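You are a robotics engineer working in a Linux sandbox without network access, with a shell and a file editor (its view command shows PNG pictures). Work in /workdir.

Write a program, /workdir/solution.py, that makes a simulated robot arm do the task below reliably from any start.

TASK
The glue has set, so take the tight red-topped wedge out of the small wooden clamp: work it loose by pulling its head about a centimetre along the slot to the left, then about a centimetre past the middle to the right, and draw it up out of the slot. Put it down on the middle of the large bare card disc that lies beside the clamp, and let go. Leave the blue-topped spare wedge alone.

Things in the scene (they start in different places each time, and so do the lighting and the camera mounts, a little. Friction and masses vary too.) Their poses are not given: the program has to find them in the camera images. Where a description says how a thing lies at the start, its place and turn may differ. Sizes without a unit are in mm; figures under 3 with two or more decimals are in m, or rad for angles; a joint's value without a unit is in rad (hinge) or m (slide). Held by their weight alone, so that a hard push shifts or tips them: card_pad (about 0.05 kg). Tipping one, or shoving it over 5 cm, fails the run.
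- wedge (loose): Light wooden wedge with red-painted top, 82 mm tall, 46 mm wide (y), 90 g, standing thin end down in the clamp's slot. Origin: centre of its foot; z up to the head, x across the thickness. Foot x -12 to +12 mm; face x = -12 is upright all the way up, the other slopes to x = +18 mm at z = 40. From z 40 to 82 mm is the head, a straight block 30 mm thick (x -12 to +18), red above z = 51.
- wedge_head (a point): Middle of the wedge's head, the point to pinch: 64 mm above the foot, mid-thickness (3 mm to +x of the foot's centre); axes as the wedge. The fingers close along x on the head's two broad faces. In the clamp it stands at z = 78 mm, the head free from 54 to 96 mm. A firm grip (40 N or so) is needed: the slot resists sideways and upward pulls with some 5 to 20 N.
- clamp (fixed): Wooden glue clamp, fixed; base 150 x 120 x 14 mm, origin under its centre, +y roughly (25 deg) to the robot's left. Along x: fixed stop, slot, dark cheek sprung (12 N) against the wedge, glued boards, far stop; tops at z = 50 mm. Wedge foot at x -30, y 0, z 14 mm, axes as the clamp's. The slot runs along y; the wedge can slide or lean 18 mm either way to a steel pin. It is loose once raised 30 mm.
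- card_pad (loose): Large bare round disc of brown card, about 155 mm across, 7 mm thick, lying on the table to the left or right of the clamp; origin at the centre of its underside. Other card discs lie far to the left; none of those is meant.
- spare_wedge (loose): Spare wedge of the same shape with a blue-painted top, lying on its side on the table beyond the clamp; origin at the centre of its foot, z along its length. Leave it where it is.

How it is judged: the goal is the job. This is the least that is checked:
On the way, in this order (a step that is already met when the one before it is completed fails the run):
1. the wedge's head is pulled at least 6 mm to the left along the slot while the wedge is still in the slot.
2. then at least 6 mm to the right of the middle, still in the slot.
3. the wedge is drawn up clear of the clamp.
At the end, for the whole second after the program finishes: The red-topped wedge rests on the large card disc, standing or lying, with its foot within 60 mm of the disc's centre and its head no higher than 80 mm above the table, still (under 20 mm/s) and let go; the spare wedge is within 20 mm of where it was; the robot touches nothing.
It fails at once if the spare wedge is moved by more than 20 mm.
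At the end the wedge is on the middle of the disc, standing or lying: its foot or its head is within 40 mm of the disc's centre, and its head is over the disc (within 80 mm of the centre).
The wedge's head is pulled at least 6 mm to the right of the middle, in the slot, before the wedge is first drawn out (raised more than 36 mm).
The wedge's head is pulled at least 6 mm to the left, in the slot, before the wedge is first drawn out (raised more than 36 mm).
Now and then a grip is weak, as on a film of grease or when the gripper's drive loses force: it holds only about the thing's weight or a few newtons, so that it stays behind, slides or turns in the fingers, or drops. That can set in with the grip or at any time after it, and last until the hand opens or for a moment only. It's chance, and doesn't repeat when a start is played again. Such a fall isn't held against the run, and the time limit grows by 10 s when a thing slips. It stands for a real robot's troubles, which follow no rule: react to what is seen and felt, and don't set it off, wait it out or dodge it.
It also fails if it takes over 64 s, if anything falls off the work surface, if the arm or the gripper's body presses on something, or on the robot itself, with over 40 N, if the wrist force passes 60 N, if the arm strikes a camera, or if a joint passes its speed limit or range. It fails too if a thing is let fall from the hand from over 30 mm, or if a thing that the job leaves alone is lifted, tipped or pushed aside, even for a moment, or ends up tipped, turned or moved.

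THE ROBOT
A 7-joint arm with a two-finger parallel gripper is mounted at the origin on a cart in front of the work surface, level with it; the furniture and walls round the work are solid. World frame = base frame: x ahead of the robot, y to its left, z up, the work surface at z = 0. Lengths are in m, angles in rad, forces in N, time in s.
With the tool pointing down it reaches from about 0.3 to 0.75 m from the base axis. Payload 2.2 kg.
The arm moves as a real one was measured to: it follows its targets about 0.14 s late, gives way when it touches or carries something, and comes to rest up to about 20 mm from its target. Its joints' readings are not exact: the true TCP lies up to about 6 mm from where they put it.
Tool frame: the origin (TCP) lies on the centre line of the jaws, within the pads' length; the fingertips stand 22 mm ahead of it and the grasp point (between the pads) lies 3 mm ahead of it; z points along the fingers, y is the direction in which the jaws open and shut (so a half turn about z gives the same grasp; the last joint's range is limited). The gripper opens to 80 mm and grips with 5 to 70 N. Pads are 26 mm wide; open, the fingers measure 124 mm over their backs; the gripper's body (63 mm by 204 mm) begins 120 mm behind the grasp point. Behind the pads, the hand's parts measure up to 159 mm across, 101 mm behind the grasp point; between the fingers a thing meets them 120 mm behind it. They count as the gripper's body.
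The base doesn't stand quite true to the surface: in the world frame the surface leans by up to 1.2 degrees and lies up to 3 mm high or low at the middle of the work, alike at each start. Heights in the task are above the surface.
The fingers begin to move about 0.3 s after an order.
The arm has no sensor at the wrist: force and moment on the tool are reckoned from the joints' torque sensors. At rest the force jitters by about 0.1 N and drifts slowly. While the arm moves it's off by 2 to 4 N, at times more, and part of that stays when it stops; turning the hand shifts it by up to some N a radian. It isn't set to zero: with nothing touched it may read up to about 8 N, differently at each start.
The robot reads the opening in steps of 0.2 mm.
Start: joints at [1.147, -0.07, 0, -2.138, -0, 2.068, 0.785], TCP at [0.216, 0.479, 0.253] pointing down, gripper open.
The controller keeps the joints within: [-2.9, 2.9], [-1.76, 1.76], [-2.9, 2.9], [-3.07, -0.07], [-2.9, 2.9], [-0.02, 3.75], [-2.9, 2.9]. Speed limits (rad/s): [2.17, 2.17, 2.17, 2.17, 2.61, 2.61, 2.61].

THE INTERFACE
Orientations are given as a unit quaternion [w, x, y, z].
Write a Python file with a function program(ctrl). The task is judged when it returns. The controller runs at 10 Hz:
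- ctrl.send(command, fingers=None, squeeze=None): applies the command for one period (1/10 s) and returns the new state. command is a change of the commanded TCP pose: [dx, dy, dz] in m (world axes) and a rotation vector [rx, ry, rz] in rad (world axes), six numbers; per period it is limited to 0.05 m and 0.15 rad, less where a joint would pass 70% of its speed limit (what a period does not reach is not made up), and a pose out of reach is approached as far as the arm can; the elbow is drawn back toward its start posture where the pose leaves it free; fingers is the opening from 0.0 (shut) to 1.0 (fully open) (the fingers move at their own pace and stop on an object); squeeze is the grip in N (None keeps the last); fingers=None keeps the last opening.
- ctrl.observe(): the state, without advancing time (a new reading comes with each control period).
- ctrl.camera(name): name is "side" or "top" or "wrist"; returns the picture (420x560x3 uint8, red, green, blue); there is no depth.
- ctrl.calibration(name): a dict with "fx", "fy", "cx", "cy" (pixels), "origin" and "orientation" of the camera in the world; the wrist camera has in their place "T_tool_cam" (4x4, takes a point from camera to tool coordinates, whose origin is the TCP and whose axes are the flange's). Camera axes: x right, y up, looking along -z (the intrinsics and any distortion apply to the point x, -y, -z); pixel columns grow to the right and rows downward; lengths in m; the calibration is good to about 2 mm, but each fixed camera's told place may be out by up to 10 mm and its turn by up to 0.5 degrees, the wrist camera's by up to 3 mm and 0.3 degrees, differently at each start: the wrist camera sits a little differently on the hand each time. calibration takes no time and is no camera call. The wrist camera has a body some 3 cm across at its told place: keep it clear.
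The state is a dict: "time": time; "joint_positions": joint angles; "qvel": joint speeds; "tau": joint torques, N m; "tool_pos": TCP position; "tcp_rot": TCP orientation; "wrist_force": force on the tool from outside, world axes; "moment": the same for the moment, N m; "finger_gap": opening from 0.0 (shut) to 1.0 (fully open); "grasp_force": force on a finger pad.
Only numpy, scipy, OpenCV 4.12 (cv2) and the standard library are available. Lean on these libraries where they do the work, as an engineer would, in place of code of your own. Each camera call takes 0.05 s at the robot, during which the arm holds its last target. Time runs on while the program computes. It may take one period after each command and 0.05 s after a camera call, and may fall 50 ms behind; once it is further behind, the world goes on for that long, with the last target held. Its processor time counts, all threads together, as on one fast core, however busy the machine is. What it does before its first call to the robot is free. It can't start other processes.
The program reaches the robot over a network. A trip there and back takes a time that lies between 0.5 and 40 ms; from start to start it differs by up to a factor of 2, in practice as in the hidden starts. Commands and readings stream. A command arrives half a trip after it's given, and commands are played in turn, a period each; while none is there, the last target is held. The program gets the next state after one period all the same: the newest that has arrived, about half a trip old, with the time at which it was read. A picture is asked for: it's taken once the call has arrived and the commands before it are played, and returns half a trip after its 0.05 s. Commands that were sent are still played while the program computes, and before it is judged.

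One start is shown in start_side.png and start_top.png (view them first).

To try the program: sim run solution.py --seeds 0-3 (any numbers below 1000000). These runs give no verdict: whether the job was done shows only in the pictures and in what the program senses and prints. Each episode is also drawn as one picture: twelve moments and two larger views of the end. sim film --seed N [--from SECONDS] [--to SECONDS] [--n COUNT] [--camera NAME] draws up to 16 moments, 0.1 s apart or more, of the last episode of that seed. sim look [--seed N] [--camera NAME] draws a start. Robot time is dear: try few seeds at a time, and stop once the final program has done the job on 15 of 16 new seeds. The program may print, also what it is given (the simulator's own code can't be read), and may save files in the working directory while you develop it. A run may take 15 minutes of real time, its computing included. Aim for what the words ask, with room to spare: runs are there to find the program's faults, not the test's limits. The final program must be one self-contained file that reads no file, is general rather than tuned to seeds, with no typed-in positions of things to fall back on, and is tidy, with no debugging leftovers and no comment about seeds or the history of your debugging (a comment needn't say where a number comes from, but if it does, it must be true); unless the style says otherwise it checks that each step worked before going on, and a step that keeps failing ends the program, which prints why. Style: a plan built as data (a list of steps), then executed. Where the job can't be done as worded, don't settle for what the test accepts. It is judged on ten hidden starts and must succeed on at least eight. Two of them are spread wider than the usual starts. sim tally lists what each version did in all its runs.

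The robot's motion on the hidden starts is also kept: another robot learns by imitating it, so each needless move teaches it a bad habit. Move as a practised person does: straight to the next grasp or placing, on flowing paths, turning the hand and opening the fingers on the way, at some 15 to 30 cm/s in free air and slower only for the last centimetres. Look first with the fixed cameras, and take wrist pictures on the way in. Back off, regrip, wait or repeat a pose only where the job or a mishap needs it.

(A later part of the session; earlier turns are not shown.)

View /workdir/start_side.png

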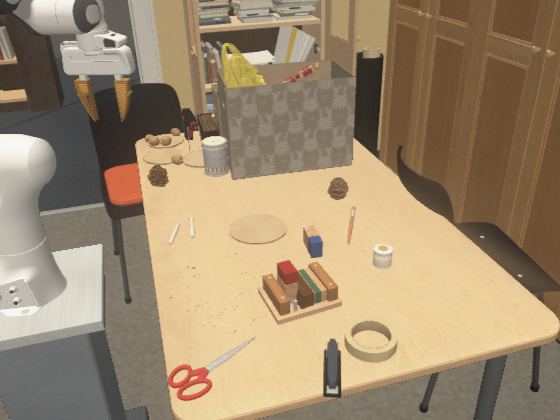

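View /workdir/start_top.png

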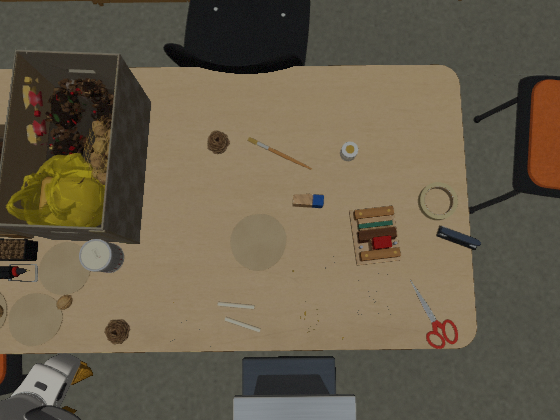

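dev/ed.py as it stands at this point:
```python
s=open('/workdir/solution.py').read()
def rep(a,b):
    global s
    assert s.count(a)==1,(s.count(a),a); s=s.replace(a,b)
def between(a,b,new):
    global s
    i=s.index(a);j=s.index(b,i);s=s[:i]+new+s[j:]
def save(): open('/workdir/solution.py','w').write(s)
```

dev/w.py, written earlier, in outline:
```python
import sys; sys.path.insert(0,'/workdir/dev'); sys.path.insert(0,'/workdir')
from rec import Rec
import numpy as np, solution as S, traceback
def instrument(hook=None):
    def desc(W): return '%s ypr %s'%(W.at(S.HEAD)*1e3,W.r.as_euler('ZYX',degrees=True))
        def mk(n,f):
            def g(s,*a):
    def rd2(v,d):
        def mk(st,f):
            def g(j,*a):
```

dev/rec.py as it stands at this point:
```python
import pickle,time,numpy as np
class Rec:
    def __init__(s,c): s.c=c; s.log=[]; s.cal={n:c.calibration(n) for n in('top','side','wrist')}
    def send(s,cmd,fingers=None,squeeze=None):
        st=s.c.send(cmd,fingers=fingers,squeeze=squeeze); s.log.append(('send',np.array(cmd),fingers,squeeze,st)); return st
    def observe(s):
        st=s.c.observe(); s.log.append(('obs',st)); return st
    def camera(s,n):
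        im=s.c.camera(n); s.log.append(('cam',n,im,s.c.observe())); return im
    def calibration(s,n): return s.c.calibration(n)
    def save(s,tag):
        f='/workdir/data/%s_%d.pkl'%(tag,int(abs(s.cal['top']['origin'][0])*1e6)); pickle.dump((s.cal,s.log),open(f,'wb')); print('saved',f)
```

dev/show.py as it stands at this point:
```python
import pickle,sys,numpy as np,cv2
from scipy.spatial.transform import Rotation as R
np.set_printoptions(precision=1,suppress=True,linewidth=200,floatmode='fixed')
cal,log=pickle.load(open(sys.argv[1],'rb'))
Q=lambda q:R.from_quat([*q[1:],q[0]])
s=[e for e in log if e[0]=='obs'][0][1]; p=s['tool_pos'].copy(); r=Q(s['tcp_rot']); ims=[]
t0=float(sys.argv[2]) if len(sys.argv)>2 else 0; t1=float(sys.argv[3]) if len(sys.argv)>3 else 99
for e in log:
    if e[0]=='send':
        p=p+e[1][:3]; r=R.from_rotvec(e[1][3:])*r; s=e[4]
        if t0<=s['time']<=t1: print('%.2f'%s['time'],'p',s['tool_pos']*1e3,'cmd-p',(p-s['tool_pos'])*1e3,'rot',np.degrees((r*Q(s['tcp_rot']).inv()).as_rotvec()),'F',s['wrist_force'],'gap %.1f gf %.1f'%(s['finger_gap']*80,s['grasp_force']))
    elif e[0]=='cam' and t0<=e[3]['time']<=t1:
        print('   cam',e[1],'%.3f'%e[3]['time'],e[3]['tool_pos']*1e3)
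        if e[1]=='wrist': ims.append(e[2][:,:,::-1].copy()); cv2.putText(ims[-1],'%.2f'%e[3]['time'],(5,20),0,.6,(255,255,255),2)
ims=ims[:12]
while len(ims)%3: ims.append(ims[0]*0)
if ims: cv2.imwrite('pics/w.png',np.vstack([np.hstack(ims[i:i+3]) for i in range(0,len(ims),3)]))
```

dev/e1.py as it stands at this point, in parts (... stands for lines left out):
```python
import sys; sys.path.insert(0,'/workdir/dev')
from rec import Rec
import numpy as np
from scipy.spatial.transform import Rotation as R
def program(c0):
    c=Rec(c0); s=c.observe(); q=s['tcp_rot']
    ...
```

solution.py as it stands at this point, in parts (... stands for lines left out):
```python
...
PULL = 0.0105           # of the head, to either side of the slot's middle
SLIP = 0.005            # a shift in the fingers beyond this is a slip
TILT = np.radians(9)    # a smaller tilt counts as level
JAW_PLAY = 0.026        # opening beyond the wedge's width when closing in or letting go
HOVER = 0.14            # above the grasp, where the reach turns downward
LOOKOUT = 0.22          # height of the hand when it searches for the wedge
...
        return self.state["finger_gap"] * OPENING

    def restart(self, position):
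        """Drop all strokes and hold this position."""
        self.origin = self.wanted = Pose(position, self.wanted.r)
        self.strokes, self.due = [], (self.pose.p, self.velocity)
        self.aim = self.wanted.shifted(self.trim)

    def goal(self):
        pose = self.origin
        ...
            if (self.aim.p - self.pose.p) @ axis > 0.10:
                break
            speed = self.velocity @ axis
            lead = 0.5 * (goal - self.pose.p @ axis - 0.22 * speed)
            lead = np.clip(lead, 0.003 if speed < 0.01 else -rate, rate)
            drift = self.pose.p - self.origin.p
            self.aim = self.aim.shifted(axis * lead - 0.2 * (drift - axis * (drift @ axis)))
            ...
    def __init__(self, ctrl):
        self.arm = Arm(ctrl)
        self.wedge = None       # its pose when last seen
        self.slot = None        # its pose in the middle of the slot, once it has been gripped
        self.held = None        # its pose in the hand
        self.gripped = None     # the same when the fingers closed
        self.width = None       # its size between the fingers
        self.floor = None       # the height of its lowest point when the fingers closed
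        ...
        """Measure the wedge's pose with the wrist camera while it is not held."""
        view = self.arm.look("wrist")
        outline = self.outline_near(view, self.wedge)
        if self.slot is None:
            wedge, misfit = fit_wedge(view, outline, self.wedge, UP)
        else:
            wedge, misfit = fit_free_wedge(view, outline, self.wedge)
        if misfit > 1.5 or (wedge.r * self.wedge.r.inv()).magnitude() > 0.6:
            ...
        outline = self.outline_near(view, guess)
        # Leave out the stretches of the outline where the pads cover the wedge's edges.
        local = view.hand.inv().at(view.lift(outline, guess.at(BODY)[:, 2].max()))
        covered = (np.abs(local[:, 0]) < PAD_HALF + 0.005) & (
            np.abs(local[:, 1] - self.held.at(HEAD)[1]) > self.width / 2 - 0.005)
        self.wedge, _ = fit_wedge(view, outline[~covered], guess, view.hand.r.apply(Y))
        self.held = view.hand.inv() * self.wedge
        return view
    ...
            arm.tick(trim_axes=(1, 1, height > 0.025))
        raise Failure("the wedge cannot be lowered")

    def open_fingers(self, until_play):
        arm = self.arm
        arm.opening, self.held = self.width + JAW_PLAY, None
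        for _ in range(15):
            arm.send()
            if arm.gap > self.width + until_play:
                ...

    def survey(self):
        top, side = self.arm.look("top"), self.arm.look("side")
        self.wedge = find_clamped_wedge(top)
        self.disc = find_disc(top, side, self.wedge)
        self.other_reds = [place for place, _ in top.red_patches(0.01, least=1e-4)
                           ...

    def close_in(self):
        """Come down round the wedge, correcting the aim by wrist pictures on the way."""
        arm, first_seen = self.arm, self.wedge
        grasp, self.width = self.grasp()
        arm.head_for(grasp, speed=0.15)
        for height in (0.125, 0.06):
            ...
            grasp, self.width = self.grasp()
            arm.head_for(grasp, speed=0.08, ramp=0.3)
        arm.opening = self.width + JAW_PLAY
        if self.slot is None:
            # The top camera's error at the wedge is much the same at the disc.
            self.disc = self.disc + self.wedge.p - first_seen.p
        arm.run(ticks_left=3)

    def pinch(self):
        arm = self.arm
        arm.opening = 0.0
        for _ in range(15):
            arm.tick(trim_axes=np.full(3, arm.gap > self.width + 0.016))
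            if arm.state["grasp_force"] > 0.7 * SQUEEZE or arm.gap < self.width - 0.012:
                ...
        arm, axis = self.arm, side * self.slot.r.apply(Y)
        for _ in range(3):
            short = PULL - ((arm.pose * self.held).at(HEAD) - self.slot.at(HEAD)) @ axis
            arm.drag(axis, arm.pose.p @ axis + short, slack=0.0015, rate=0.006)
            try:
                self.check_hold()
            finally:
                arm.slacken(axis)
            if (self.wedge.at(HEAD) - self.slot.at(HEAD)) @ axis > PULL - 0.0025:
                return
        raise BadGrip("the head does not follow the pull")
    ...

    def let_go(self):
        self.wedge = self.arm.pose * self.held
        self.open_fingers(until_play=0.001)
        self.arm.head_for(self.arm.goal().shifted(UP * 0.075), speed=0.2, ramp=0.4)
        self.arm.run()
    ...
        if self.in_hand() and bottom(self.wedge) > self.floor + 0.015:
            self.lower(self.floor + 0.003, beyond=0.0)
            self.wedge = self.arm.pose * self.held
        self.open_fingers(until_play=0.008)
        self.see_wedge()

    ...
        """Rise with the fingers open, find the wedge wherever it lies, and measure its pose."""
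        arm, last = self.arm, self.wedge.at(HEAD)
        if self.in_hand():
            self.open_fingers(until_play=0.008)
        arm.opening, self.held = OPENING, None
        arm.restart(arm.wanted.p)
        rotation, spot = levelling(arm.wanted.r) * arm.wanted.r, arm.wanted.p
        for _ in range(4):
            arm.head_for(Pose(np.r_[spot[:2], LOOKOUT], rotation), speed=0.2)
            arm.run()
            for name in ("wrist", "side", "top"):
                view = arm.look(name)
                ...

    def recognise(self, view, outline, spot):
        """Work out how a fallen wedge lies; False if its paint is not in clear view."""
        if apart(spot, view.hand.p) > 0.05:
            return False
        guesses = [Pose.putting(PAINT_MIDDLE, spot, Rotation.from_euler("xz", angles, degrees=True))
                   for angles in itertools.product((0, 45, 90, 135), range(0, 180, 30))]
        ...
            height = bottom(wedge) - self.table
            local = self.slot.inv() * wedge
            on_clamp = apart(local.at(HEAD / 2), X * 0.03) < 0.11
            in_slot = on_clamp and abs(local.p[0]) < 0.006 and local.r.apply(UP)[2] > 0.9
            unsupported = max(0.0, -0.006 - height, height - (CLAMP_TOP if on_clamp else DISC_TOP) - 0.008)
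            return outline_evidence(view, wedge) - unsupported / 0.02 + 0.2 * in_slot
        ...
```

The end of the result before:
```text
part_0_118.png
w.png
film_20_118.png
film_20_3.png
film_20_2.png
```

View /workdir/pics/film_20_118.png

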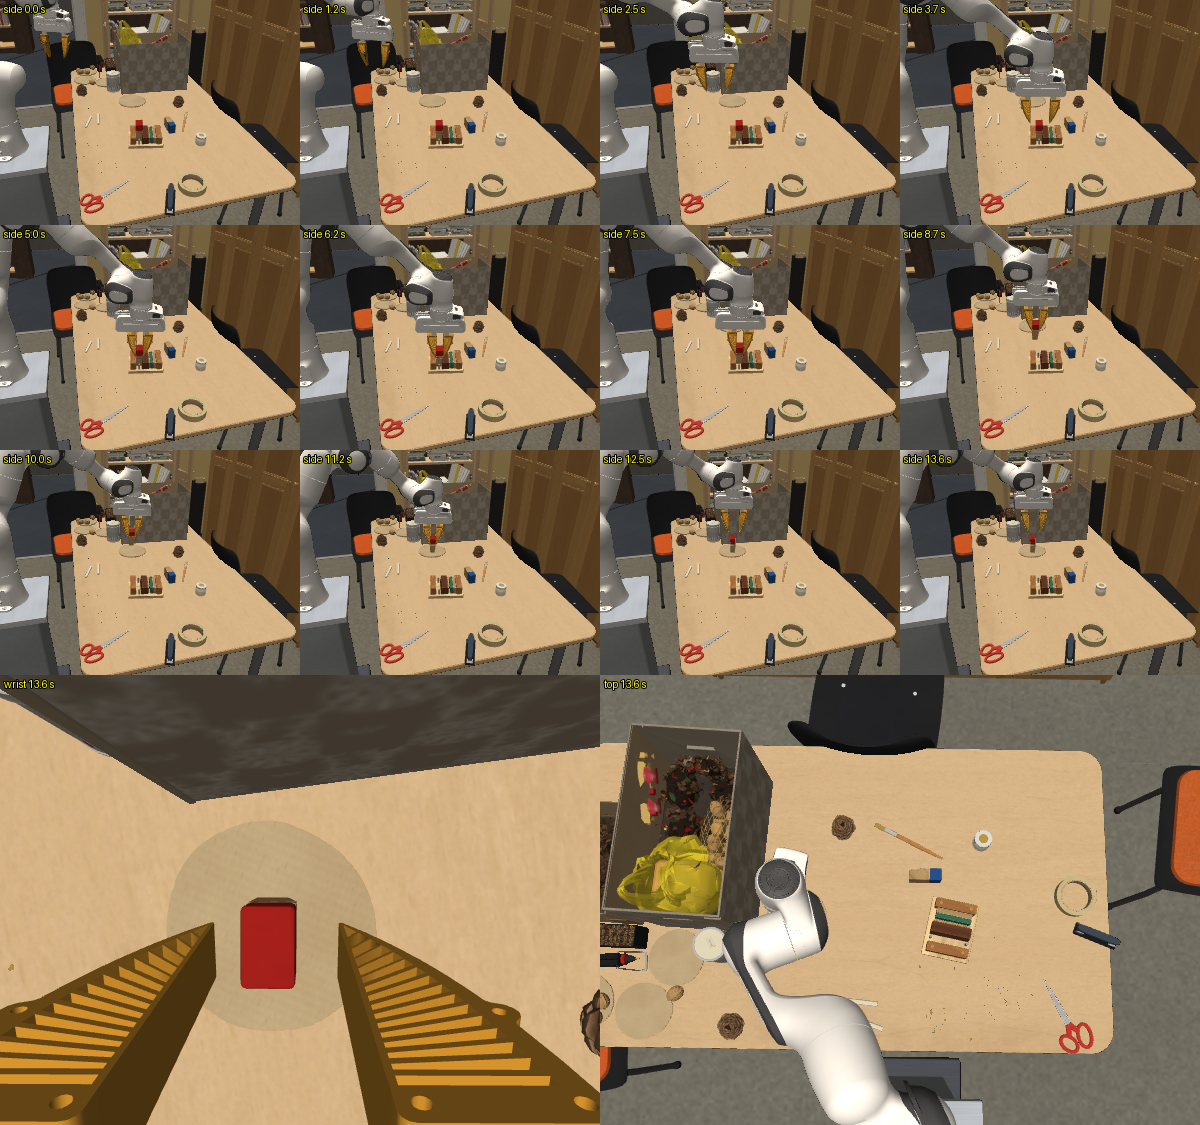

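```bash
cd /workdir; cat > dev/ed2.py <<'E'
from ed import *
rep('''        """Drop all strokes and hold this position."""
        self.origin = self.wanted = Pose(position, self.wanted.r)
        self.strokes, self.due = [], (self.pose.p, self.velocity)
        self.aim = self.wanted.shifted(self.trim)
''','''        """Hold this position. The trim goes with the strokes: it was mostly for their friction."""
        self.origin = self.wanted = self.aim = Pose(position, self.wanted.r)
        self.strokes, self.trim = [], np.zeros(3)
        self.due = self.pose.p, self.velocity
''')
rep("0.22 * speed","0.2 * speed")
rep("0.003 if speed < 0.01 else -rate, rate","0.003 if speed < 0.01 else -0.7 * rate, rate")
rep("slack=0.0015, rate=0.006","slack=0.002, rate=0.0055")
rep("> PULL - 0.0025","> PULL - 0.003")
rep("JAW_PLAY = 0.026        # opening beyond the wedge's width when closing in or letting go","JAW_PLAY = 0.026        # opening beyond the wedge's width when closing in")
rep('''    def open_fingers(self, until_play):
        arm = self.arm
        arm.opening, self.held = self.width + JAW_PLAY, None
''','''    def open_fingers(self, opening, until_play):
        arm = self.arm
        arm.opening, self.held = opening, None
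''')
rep("self.open_fingers(until_play=0.001)","self.open_fingers(OPENING, until_play=0.001)")
rep('''        self.open_fingers(until_play=0.008)
        self.see_wedge()''','''        self.open_fingers(self.width + JAW_PLAY, until_play=0.008)
        self.see_wedge()''')
rep("self.open_fingers(until_play=0.008)","self.open_fingers(OPENING, until_play=0.008)")
rep('''        covered = (np.abs(local[:, 0]) < PAD_HALF + 0.005) & (
            np.abs(local[:, 1] - self.held.at(HEAD)[1]) > self.width / 2 - 0.005)
''','''        from_pad = np.abs(local[:, 1] - self.held.at(HEAD)[1]) - self.width / 2
        covered = (np.abs(local[:, 0]) < PAD_HALF + 0.005) & (np.abs(from_pad) < 0.005)
''')
rep('''        self.slot = None        # its pose in the middle of the slot, once it has been gripped
''','''        self.slot = None        # its pose in the middle of the slot
        self.touched = False    # whether it may have left that pose
''')
rep('''        if self.slot is None:
            wedge, misfit = fit_wedge(view, outline, self.wedge, UP)
        else:
            wedge, misfit = fit_free_wedge(view, outline, self.wedge)
''','''        if self.touched:
            wedge, misfit = fit_free_wedge(view, outline, self.wedge)
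        else:
            wedge, misfit = fit_wedge(view, outline, self.wedge, UP)
''')
rep("self.wedge = find_clamped_wedge(top)","self.wedge = self.slot = find_clamped_wedge(top)")
rep("        arm, first_seen = self.arm, self.wedge\n","        arm = self.arm\n")
rep('''        if self.slot is None:
            # The top camera's error at the wedge is much the same at the disc.
            self.disc = self.disc + self.wedge.p - first_seen.p
''','''        if not self.touched:
            # The top camera's error at the wedge is much the same at the disc.
            error = self.wedge.at(HEAD) - self.slot.at(HEAD)
            self.disc, self.table = self.disc + error, self.table + error[2]
            across = self.wedge.r.apply(X)
            self.slot = Pose.putting(HEAD, self.wedge.at(HEAD), yaw(np.arctan(across[1] / across[0])))
''')
rep('''        if self.slot is None:
            self.slot, self.table = self.wedge, self.floor - SEAT
''','')
rep('''        arm.opening = 0.0
''','''        arm.opening, self.touched = 0.0, True
''')
rep('''            arm.head_for(Pose(np.r_[spot[:2], LOOKOUT], rotation), speed=0.2)
''','''            arm.head_for(Pose(np.r_[spot[:2], LOOKOUT] - 0.02 * rotation.apply(X), rotation), speed=0.2)
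''')
rep('''        if apart(spot, view.hand.p) > 0.05:
''','''        x, y, _ = view.hand.inv().at(spot)
        if not (-0.01 < x < 0.08 and abs(y) < 0.08):
''')
rep("abs(local.p[0]) < 0.006","abs(local.at(HEAD)[0] - HEAD[0]) < 0.01")
save()
E
python3 dev/ed2.py
cat > dev/inj.py <<'E'
import sys; sys.path.insert(0,'/workdir/dev'); sys.path.insert(0,'/workdir')
import w, solution as S, traceback, numpy as np
from rec import Rec
class Inj(Rec):
    n=None; mode=None
    def send(s,cmd,fingers=None,squeeze=None):
        if s.n is not None:
            s.n+=1
            if fingers>0: s.n=None
            elif s.n>0 and s.mode=='drop': fingers=.52
            elif s.n>0 and s.mode=='weak': squeeze=5
            elif s.n>0 and s.mode=='loose': fingers=.385
        st=super().send(cmd,fingers,squeeze)
        return s.fake(st)
    def fake(s,st):
        if s.n is not None and s.mode=='drop' and s.n>5: st=dict(st,finger_gap=0.1)
        return st
    def observe(s): return s.fake(super().observe())
def make(step,delay,mode):
    def program(c0):
        c=Inj(c0);done=[]
        def hook(name,j):
            if name.startswith(step) and not done: done.append(1);c.n=-delay;c.mode=mode
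        w.instrument(hook)
        try: S.program(c)
        except Exception: print(traceback.format_exc())
        c.save('i')
    return program
E
mk(){ printf "import sys; sys.path.insert(0,'/workdir/dev')\nimport inj\nprogram=inj.make('$2',$3,'$4')\n" > dev/$1.py; }
mk i_mid carry 4 drop; mk i_early carry 0 drop; mk i_lift draw 0 loose; mk i_late carry 10 drop; mk i_top draw 4 drop
sim run dev/i_mid.py --seeds 4,5 | grep -v see_held
```

```text
seed 4: ran (18.2 s, 0.28 s of it while the program computed)
  peaks (forces smoothed over 0.04 s; joint_speed as a share of its limit): {'wrist_N': 8.27, 'joint_speed': 0.24}
  printed:
    0.00 find the wedge and the disc
    0.12 reach over the wedge lean 0
    1.68 close in on the wedge
       2.35 see_wedge [557.2 218.2  77.8] ypr [-17.3   0.    0. ] slot[ 7.  -2.1 -0.2] 
       2.82 see_wedge [557.4 217.9  77.3] ypr [-17.4   0.    0. ] slot[ 7.3 -2.3 -0.7] 
    3.02 pinch the wedge
    3.78 pull the head to the left
    4.66 pull the head to the right
    5.72 draw the wedge up
    6.56 carry it over the disc
    7.6 s, carry it over the disc: the wedge fell from the fingers; trying again.
    7.56 search for the wedge
       8.62 recognise [563.4  53.7 136.7] ypr [-18.2   0.5   0.5] slot[  54.7 -154.9   59.4] False
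       9.79 recognise [595.  129.1  29.1] ypr [144.4  -2.1  77.5] slot[ 62.4 -73.6 -48.2] True
       disc [ 563.6 -123.2    6.3] by [ 6. -4.  0.] 0.43
    9.79 reach over the wedge lean 0
    10.32 close in on the wedge
       10.98 see_wedge [595.6 130.3  36. ] ypr [144.6  -2.   80.5] slot[ 62.6 -72.3 -41.3] 
       11.45 see_wedge [595.7 130.4  36.4] ypr [144.2  -2.2  80.6] slot[ 62.6 -72.1 -40.9] 
    11.65 pinch the wedge
    12.42 draw the wedge up
    13.35 carry it over the disc
       disc [ 565.6 -123.2    6.3] by [2. 0. 0.] 0.36
    14.52 set it down
    15.62 let go and withdraw
    16.82 check the result
       16.89 see_wedge [576.2 -99.5  30.1] ypr [141.8   0.   90. ] slot[ 112.6 -297.3  -47.2] 
       disc [ 567.6 -123.2    6.3] by [2. 0. 0.] 0.47
    Done after 16.9 s: the wedge is on the disc, its foot 40 mm from the centre.
    saved /workdir/data/i_420301.pkl
seed 5: ran (18.97 s, 0.33 s of it while the program computed)
  peaks (forces smoothed over 0.04 s; joint_speed as a share of its limit): {'wrist_N': 10.4, 'joint_speed': 0.35}
  printed:
    0.00 find the wedge and the disc
    0.12 reach over the wedge lean 0
    3.08 close in on the wedge
       3.75 see_wedge [ 565.9 -229.2   83.8] ypr [-9.6  0.   0. ] slot[ 2.5 -0.5  5.8] 
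       4.22 see_wedge [ 566.  -229.5   83.9] ypr [-8.8  0.   0. ] slot[ 2.5 -0.7  5.9] 
    4.42 pinch the wedge
    5.19 pull the head to the left
    6.06 pull the head to the right
    7.42 draw the wedge up
    8.26 carry it over the disc
    9.3 s, carry it over the disc: the wedge fell from the fingers; trying again.
    9.26 search for the wedge
       10.32 recognise [636.9   6.6  22. ] ypr [151.5   0.   90. ] slot[ 33.9 244.1 -61.8] True
       disc [640.  119.   12.9] by [2. 2. 0.] 0.33
    10.32 reach over the wedge lean 0
    10.89 close in on the wedge
       11.56 see_wedge [636.4   4.9  23.7] ypr [151.4   0.   90. ] slot[ 33.6 242.5 -60.1] 
       12.03 see_wedge [636.4   5.6  25.5] ypr [151.1   0.   90. ] slot[ 33.6 243.1 -58.4] 
    12.22 pinch the wedge
    12.99 draw the wedge up
    14.03 carry it over the disc
       disc [640.  119.   12.9] by [0. 0. 0.] 0.49
    14.90 set it down
    16.40 let go and withdraw
    17.60 check the result
       17.67 see_wedge [662.1 143.6  29.1] ypr [149.5   0.   90. ] slot[ 37.7 383.4 -54.8] 
       disc [650.  117.   12.9] by [10. -2.  0.] 0.43
    Done after 17.7 s: the wedge is on the disc, its foot 35 mm from the centre.
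    saved /workdir/data/i_394810.pkl
seed 4 drawn, picture: /workdir/pics/film_22_4.png
seed 5 drawn, picture: /workdir/pics/film_22_5.png
2 run
```

View /workdir/pics/film_22_4.png

View /workdir/pics/film_22_5.png

```bash
cd /workdir; python3 dev/show.py data/i_394810.pkl 9 | cut -c1-130
```

View /workdir/pics/w.png

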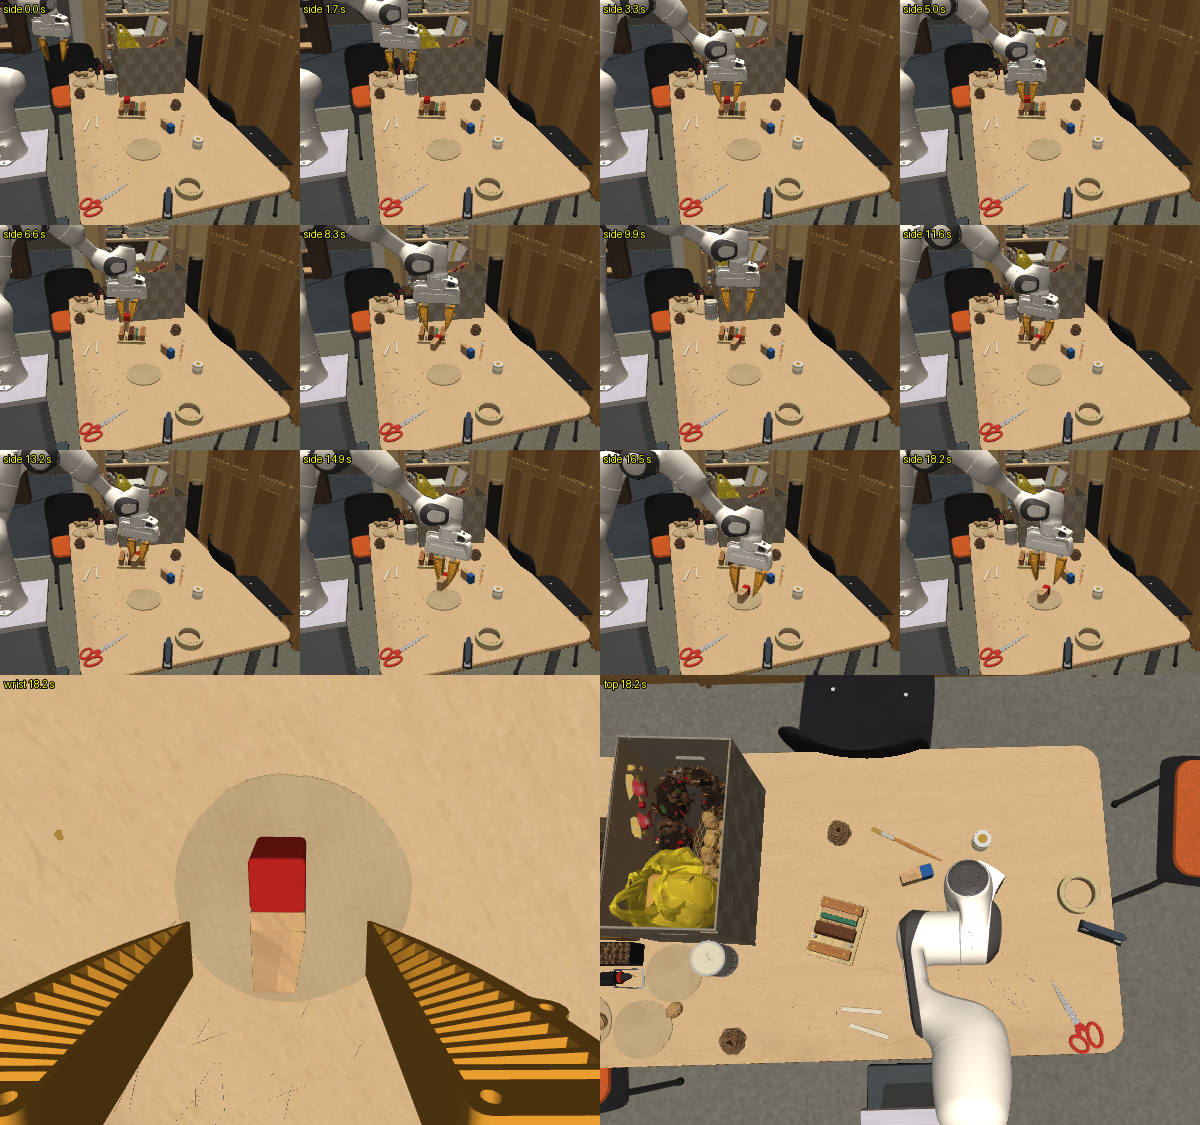

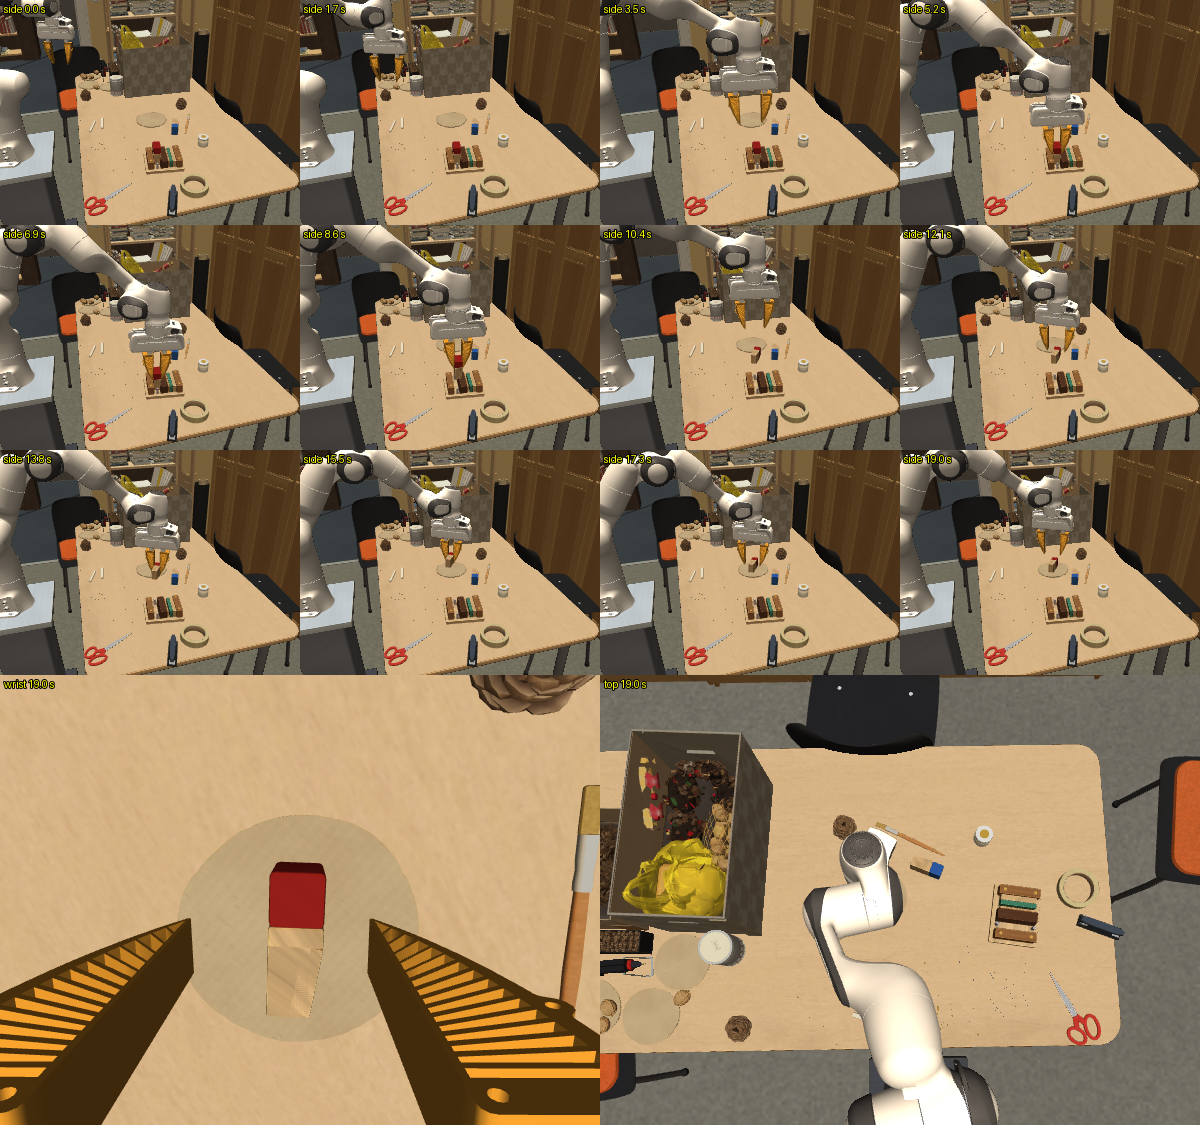

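```text
9.06 p [ 594.2 -135.2  135.3] cmd-p [-3.5 36.7 10.7] rot [-1.3  0.1 -0.5] F [-0.0 -3.0 -0.6] gap 32.7 gf 0.0
9.16 p [ 599.1 -107.3  137.2] cmd-p [-3.6 34.0  9.0] rot [-1.3  0.1 -0.6] F [-0.1 -3.7  0.3] gap 40.0 gf 0.0
9.26 p [603.5 -80.8 139.0] cmd-p [-3.0 32.8  7.3] rot [-1.3  0.2 -0.6] F [ 0.2 -3.8  0.4] gap 41.4 gf 0.0
9.36 p [606.4 -56.3 139.5] cmd-p [-1.0  8.8  1.2] rot [-1.3  0.2 -0.6] F [ 0.4 -1.9  0.1] gap 41.6 gf 0.0
9.46 p [607.6 -41.3 139.5] cmd-p [-2.3 -7.2  4.9] rot [-1.2  0.2 -0.8] F [-0.4 -1.8 -0.7] gap 41.6 gf 0.0
9.56 p [607.8 -38.4 139.5] cmd-p [ -2.8 -12.6  13.4] rot [-1.2  0.1 -0.8] F [-0.5 -4.1 -0.3] gap 41.6 gf 0.0
9.66 p [608.3 -41.5 141.0] cmd-p [ -3.8 -13.2  25.5] rot [-1.2  0.2 -0.6] F [ 0.2 -2.5 -0.9] gap 46.3 gf 0.0
9.76 p [608.7 -46.1 147.5] cmd-p [ -5.1 -12.5  35.4] rot [-1.1  0.2 -0.2] F [ 0.7 -3.1 -1.6] gap 55.5 gf 0.0
9.86 p [608.9 -50.8 160.5] cmd-p [ -6.5 -11.6  39.0] rot [-1.1  0.1  0.2] F [ 0.2 -3.4 -1.2] gap 65.5 gf 0.0
9.96 p [608.7 -54.9 178.1] cmd-p [ -7.4 -10.9  35.5] rot [-1.0  0.2  0.6] F [ 0.4 -3.1 -2.2] gap 75.4 gf 0.0
10.06 p [607.8 -58.6 196.3] cmd-p [-7.3 -9.7 26.4] rot [-1.0  0.3  0.7] F [ 0.5 -3.5 -0.4] gap 79.4 gf 0.0
10.16 p [606.4 -61.5 211.1] cmd-p [-6.5 -8.1 15.5] rot [-0.9  0.5  0.8] F [ 0.7 -2.8 -1.6] gap 80.0 gf 0.0
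10.26 p [605.0 -63.3 219.9] cmd-p [-5.6 -6.8  7.3] rot [-0.9  0.6  0.8] F [-0.1 -3.6 -0.5] gap 80.0 gf 0.0
   cam wrist 10.325 [604.4 -64.0 222.3]
10.69 p [603.6 -64.3 222.6] cmd-p [-4.1 -5.8  4.2] rot [-0.9  0.5  0.6] F [ 0.8 -2.6 -1.4] gap 80.0 gf 0.0
10.79 p [603.6 -64.3 222.6] cmd-p [-2.5 -2.6  0.8] rot [-0.9  0.5 -0.5] F [ 1.0 -2.8 -1.2] gap 80.0 gf 0.0
10.89 p [603.6 -64.3 222.4] cmd-p [ 1.3  5.4 -6.5] rot [-0.8  0.5 -2.9] F [ 0.6 -3.6 -0.8] gap 80.0 gf 0.0
10.99 p [603.4 -62.4 220.1] cmd-p [  7.1  15.7 -15.7] rot [-0.9  0.3 -5.1] F [ 0.4 -4.0 -0.1] gap 80.0 gf 0.0
11.09 p [604.6 -54.9 213.5] cmd-p [ 12.6  22.5 -24.6] rot [-0.9  0.0 -6.3] F [-0.1 -3.8  0.1] gap 80.0 gf 0.0
11.19 p [609.3 -41.7 201.5] cmd-p [ 14.4  22.2 -30.9] rot [-1.0 -0.0 -6.4] F [ 1.1 -5.2  0.9] gap 80.0 gf 0.0
11.29 p [615.0 -26.1 184.4] cmd-p [ 13.2  15.3 -32.3] rot [-1.0 -0.1 -5.4] F [ 0.5 -2.1 -0.6] gap 80.0 gf 0.0
11.39 p [619.9 -12.7 164.1] cmd-p [ 10.4   5.5 -28.8] rot [-1.0 -0.2 -3.7] F [-0.1 -1.5  0.2] gap 80.0 gf 0.0
11.49 p [623.5  -4.5 143.8] cmd-p [  7.5  -2.1 -23.0] rot [-1.1 -0.4 -2.1] F [-0.4 -2.3 -0.9] gap 80.0 gf 0.0
   cam wrist 11.558 [625.2  -2.3 131.6]
11.66 p [626.4  -2.2 117.7] cmd-p [  5.2  -4.5 -10.8] rot [-1.1 -0.7 -1.0] F [ 0.2 -3.1  0.2] gap 80.0 gf 0.0
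11.76 p [627.7  -2.6 108.5] cmd-p [  4.5  -4.6 -14.8] rot [-1.1 -0.6 -0.9] F [-1.9 -3.4 -0.5] gap 80.0 gf 0.0
11.86 p [629.3  -2.9  99.8] cmd-p [  3.5  -4.8 -19.4] rot [-1.1 -0.5 -0.8] F [-0.1 -3.2  0.0] gap 80.0 gf 0.0
11.96 p [630.5  -3.4  89.1] cmd-p [  2.4  -4.7 -22.5] rot [-1.0 -0.4 -0.8] F [ 0.8 -2.3  1.1] gap 80.0 gf 0.0
   cam wrist 12.025 [630.9  -3.8  80.8]
12.12 p [630.9  -4.3  69.0] cmd-p [  2.0  -4.0 -16.1] rot [-1.0 -0.5 -0.7] F [ 1.7 -3.7 -0.2] gap 80.0 gf 0.0
12.22 p [631.3  -4.5  58.7] cmd-p [  1.6  -3.6 -16.6] rot [-1.0 -0.5 -0.8] F [ 2.1 -1.9  0.3] gap 80.0 gf 0.0
12.32 p [631.4  -4.6  48.5] cmd-p [  1.5  -3.4 -12.8] rot [-1.0 -0.5 -0.8] F [-0.1 -3.6 -0.3] gap 80.0 gf 0.0
12.43 p [631.2  -4.6  39.4] cmd-p [ 1.7 -3.2 -6.3] rot [-1.0 -0.6 -0.8] F [ 1.6 -3.3 -0.5] gap 75.4 gf 0.0
12.53 p [630.8  -4.6  33.2] cmd-p [ 2.1 -3.2 -0.4] rot [-1.0 -0.6 -0.8] F [ 0.1 -3.4 -0.6] gap 66.0 gf 0.0
12.62 p [630.6  -4.6  30.6] cmd-p [ 2.3 -3.2  2.1] rot [-1.0 -0.6 -0.7] F [ 0.0 -3.8  1.1] gap 56.1 gf 0.0
12.72 p [630.8  -4.6  30.6] cmd-p [ 2.1 -3.2  2.2] rot [-1.0 -0.6 -0.7] F [ 0.1 -3.8  1.2] gap 46.2 gf 0.0
12.82 p [630.9  -4.6  30.6] cmd-p [ 2.0 -3.2  2.2] rot [-1.0 -0.6 -0.7] F [-0.4 -3.5  1.3] gap 36.3 gf 0.0
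12.93 p [631.2  -4.7  30.7] cmd-p [ 1.7 -3.1  2.0] rot [-1.0 -0.5 -0.7] F [-0.5 -3.6  3.5] gap 27.9 gf 54.8
   cam wrist 12.992 [631.3  -4.7  30.8]
13.09 p [631.3  -4.7  30.8] cmd-p [-0.1  0.1  9.9] rot [-1.0 -0.5 -0.7] F [-0.3 -3.2  1.8] gap 27.9 gf 54.8
13.19 p [631.5  -4.6  31.2] cmd-p [-0.3 -0.0 19.5] rot [-1.0 -0.5 -0.6] F [ 0.3 -3.4 -1.0] gap 27.9 gf 54.8
13.29 p [632.9  -4.4  34.3] cmd-p [-1.8 -0.2 26.4] rot [-1.0 -0.2 -0.6] F [ 0.7 -3.9 -2.4] gap 27.9 gf 54.8
13.39 p [634.6  -4.2  41.4] cmd-p [-3.9 -0.5 29.3] rot [-1.0  0.1 -0.6] F [ 0.2 -4.0 -3.1] gap 27.9 gf 54.8
   cam wrist 13.458 [635.0  -4.1  47.9]
13.56 p [635.5  -4.1  57.8] cmd-p [-5.6 -0.7 23.0] rot [-1.0  0.3 -0.7] F [ 0.7 -2.6 -2.3] gap 27.9 gf 54.8
13.66 p [635.4  -4.1  66.6] cmd-p [-6.3 -0.8 24.1] rot [-1.0  0.4 -0.7] F [ 1.1 -3.3 -2.2] gap 27.9 gf 54.8
13.76 p [634.8  -4.1  75.4] cmd-p [-6.5 -1.0 24.8] rot [-1.0  0.3 -0.7] F [ 1.8 -3.3 -2.7] gap 27.9 gf 54.8
13.86 p [634.1  -4.0  84.5] cmd-p [-6.5 -1.1 20.9] rot [-1.0  0.3 -0.7] F [ 1.6 -3.7 -2.0] gap 27.9 gf 54.8
13.96 p [633.6  -4.0  92.6] cmd-p [-6.6 -1.3 13.0] rot [-1.0  0.3 -0.7] F [ 0.4 -2.8 -0.3] gap 27.9 gf 54.8
   cam wrist 14.033 [633.5  -4.0  96.7]
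14.13 p [633.5  -4.0  98.8] cmd-p [-2.2  0.1  4.4] rot [-1.0  0.4 -0.7] F [ 0.5 -3.2 -1.3] gap 27.9 gf 54.8
14.23 p [633.3  -3.7  98.8] cmd-p [-1.5  4.7  5.3] rot [-1.0  0.4 -0.7] F [ 0.9 -3.2 -1.5] gap 27.9 gf 54.8
14.33 p [633.2  -1.4  98.7] cmd-p [-0.4 14.1  7.1] rot [-1.0  0.4 -0.6] F [ 0.5 -4.2 -2.2] gap 27.9 gf 54.8
14.43 p [633.2   5.4  98.7] cmd-p [ 1.4 25.6  8.8] rot [-1.0  0.4 -0.5] F [ 0.3 -5.0 -2.7] gap 27.9 gf 54.8
14.53 p [633.2  19.5  99.5] cmd-p [ 3.6 34.1  9.3] rot [-1.1  0.3 -0.4] F [-0.2 -4.5 -1.6] gap 27.9 gf 54.8
14.63 p [633.6  40.8 101.9] cmd-p [ 5.6 36.2  7.4] rot [-1.2  0.3 -0.4] F [ 0.8 -5.1 -1.5] gap 27.9 gf 54.8
14.73 p [634.2  65.7 105.2] cmd-p [ 7.5 33.7  4.1] rot [-1.3  0.3 -0.5] F [ 0.9 -3.6 -0.6] gap 27.9 gf 54.8
14.83 p [634.9  90.7 107.8] cmd-p [ 8.8 26.8  1.5] rot [-1.3  0.3 -0.5] F [ 0.4 -2.8 -0.2] gap 27.9 gf 54.8
   cam wrist 14.900 [635.6 105.6 108.6]
15.00 p [636.7 121.3 108.2] cmd-p [ 8.7  7.5 -3.3] rot [-1.3  0.3 -0.7] F [ 0.1 -3.0 -0.8] gap 27.9 gf 54.8
15.10 p [638.1 129.3 105.5] cmd-p [ 8.7  3.8 -9.3] rot [-1.2  0.3 -0.7] F [-0.0 -2.5 -1.7] gap 27.9 gf 54.8
15.20 p [638.5 133.1  99.8] cmd-p [  9.7   0.7 -16.4] rot [-1.2 -0.1 -0.6] F [-0.9 -2.4 -0.1] gap 27.9 gf 54.8
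15.30 p [638.2 134.1  90.5] cmd-p [ 11.5  -0.0 -18.7] rot [-1.1 -0.5 -0.6] F [ 0.7 -2.9 -0.8] gap 27.9 gf 54.8
15.40 p [638.9 134.3  78.6] cmd-p [ 12.1   0.3 -15.3] rot [-1.1 -0.8 -0.6] F [ 1.0 -3.7 -1.3] gap 27.9 gf 54.8
15.50 p [640.0 134.7  66.7] cmd-p [12.1  0.4 -9.4] rot [-1.1 -0.9 -0.5] F [ 0.3 -4.1 -0.8] gap 27.9 gf 54.8
15.60 p [641.4 135.1  57.2] cmd-p [11.7  0.2 -4.1] rot [-1.1 -1.0 -0.5] F [ 1.0 -2.2 -2.1] gap 27.9 gf 54.8
15.70 p [642.8 135.4  50.9] cmd-p [10.9 -0.1 -1.3] rot [-1.2 -1.1 -0.5] F [ 0.0 -4.3 -1.5] gap 27.9 gf 54.8
15.80 p [644.1 135.7  47.2] cmd-p [10.1 -0.4 -1.1] rot [-1.2 -1.1 -0.5] F [ 1.0 -2.5 -1.3] gap 27.9 gf 54.8
15.90 p [645.0 135.9  44.8] cmd-p [ 9.3 -0.6 -2.2] rot [-1.2 -1.0 -0.5] F [-0.3 -2.4 -0.9] gap 27.9 gf 54.8
16.00 p [645.5 136.0  42.5] cmd-p [ 8.8 -0.8 -3.4] rot [-1.2 -1.0 -0.5] F [-0.1 -3.4 -0.3] gap 27.9 gf 54.8
16.10 p [645.6 136.0  39.7] cmd-p [ 8.7 -0.7 -4.1] rot [-1.2 -1.0 -0.5] F [ 0.0 -2.8 -0.2] gap 27.9 gf 54.8
16.20 p [645.6 135.8  36.4] cmd-p [ 8.7 -0.5 -4.3] rot [-1.2 -1.0 -0.4] F [ 1.2 -3.3 -1.3] gap 27.9 gf 54.8
16.30 p [646.3 135.8  34.9] cmd-p [ 8.0 -0.5 -6.3] rot [-1.2 -0.9 -0.4] F [ 1.7 -2.8 -0.7] gap 27.8 gf 54.9
16.40 p [646.7 135.8  34.7] cmd-p [ 7.6 -0.6 -9.7] rot [-1.2 -0.8 -0.4] F [ 0.3 -3.8  2.6] gap 27.9 gf 54.9
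16.50 p [646.9 135.9  34.7] cmd-p [ 7.4 -0.6 -4.7] rot [-1.2 -0.8 -0.5] F [ 0.6 -4.0  3.3] gap 27.9 gf 54.9
16.60 p [647.0 135.9  34.8] cmd-p [ 7.3 -0.6 -4.7] rot [-1.1 -0.8 -0.5] F [ 1.1 -3.6  1.9] gap 27.9 gf 54.9
16.70 p [647.0 135.9  34.8] cmd-p [ 7.3 -0.6 -4.7] rot [-1.1 -0.8 -0.5] F [ 0.7 -3.5  2.0] gap 27.9 gf 54.9
16.80 p [646.9 135.9  34.3] cmd-p [ 7.4 -0.7 -4.2] rot [-1.1 -0.8 -0.5] F [ 1.2 -4.0  0.5] gap 32.7 gf 0.0
16.90 p [646.6 136.2  33.5] cmd-p [ 0.3 -0.3  1.7] rot [-1.1 -0.8 -0.5] F [-0.9 -3.3  5.4] gap 41.9 gf 2.1
17.00 p [646.6 137.4  33.9] cmd-p [ 0.3 -1.5  7.4] rot [-1.1 -0.8 -0.6] F [-0.7 -3.3  3.0] gap 51.7 gf 1.4
17.10 p [646.8 138.4  34.9] cmd-p [ 0.0 -2.7 19.4] rot [-1.1 -0.7 -0.7] F [-0.2 -4.0 -0.4] gap 61.6 gf 0.0
17.20 p [648.6 138.5  39.0] cmd-p [-1.7 -3.2 33.6] rot [-1.1 -0.3 -0.7] F [ 0.6 -1.9 -2.1] gap 71.6 gf 0.0
17.30 p [650.3 138.0  49.6] cmd-p [-3.7 -3.2 42.3] rot [-1.1 -0.1 -0.7] F [ 0.1 -2.5 -1.8] gap 78.7 gf 0.0
17.40 p [651.4 137.4  67.1] cmd-p [-5.2 -2.7 39.7] rot [-1.0  0.0 -0.6] F [ 0.6 -3.6 -1.8] gap 79.8 gf 0.0
17.50 p [651.8 136.9  87.2] cmd-p [-6.0 -2.3 26.7] rot [-1.0  0.2 -0.7] F [ 1.8 -2.7 -0.9] gap 80.0 gf 0.0
17.60 p [651.2 136.6 103.6] cmd-p [-5.9 -2.0 11.7] rot [-1.0  0.4 -0.7] F [-0.0 -2.5 -0.6] gap 80.0 gf 0.0
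   cam wrist 17.667 [650.9 136.5 110.5]
```

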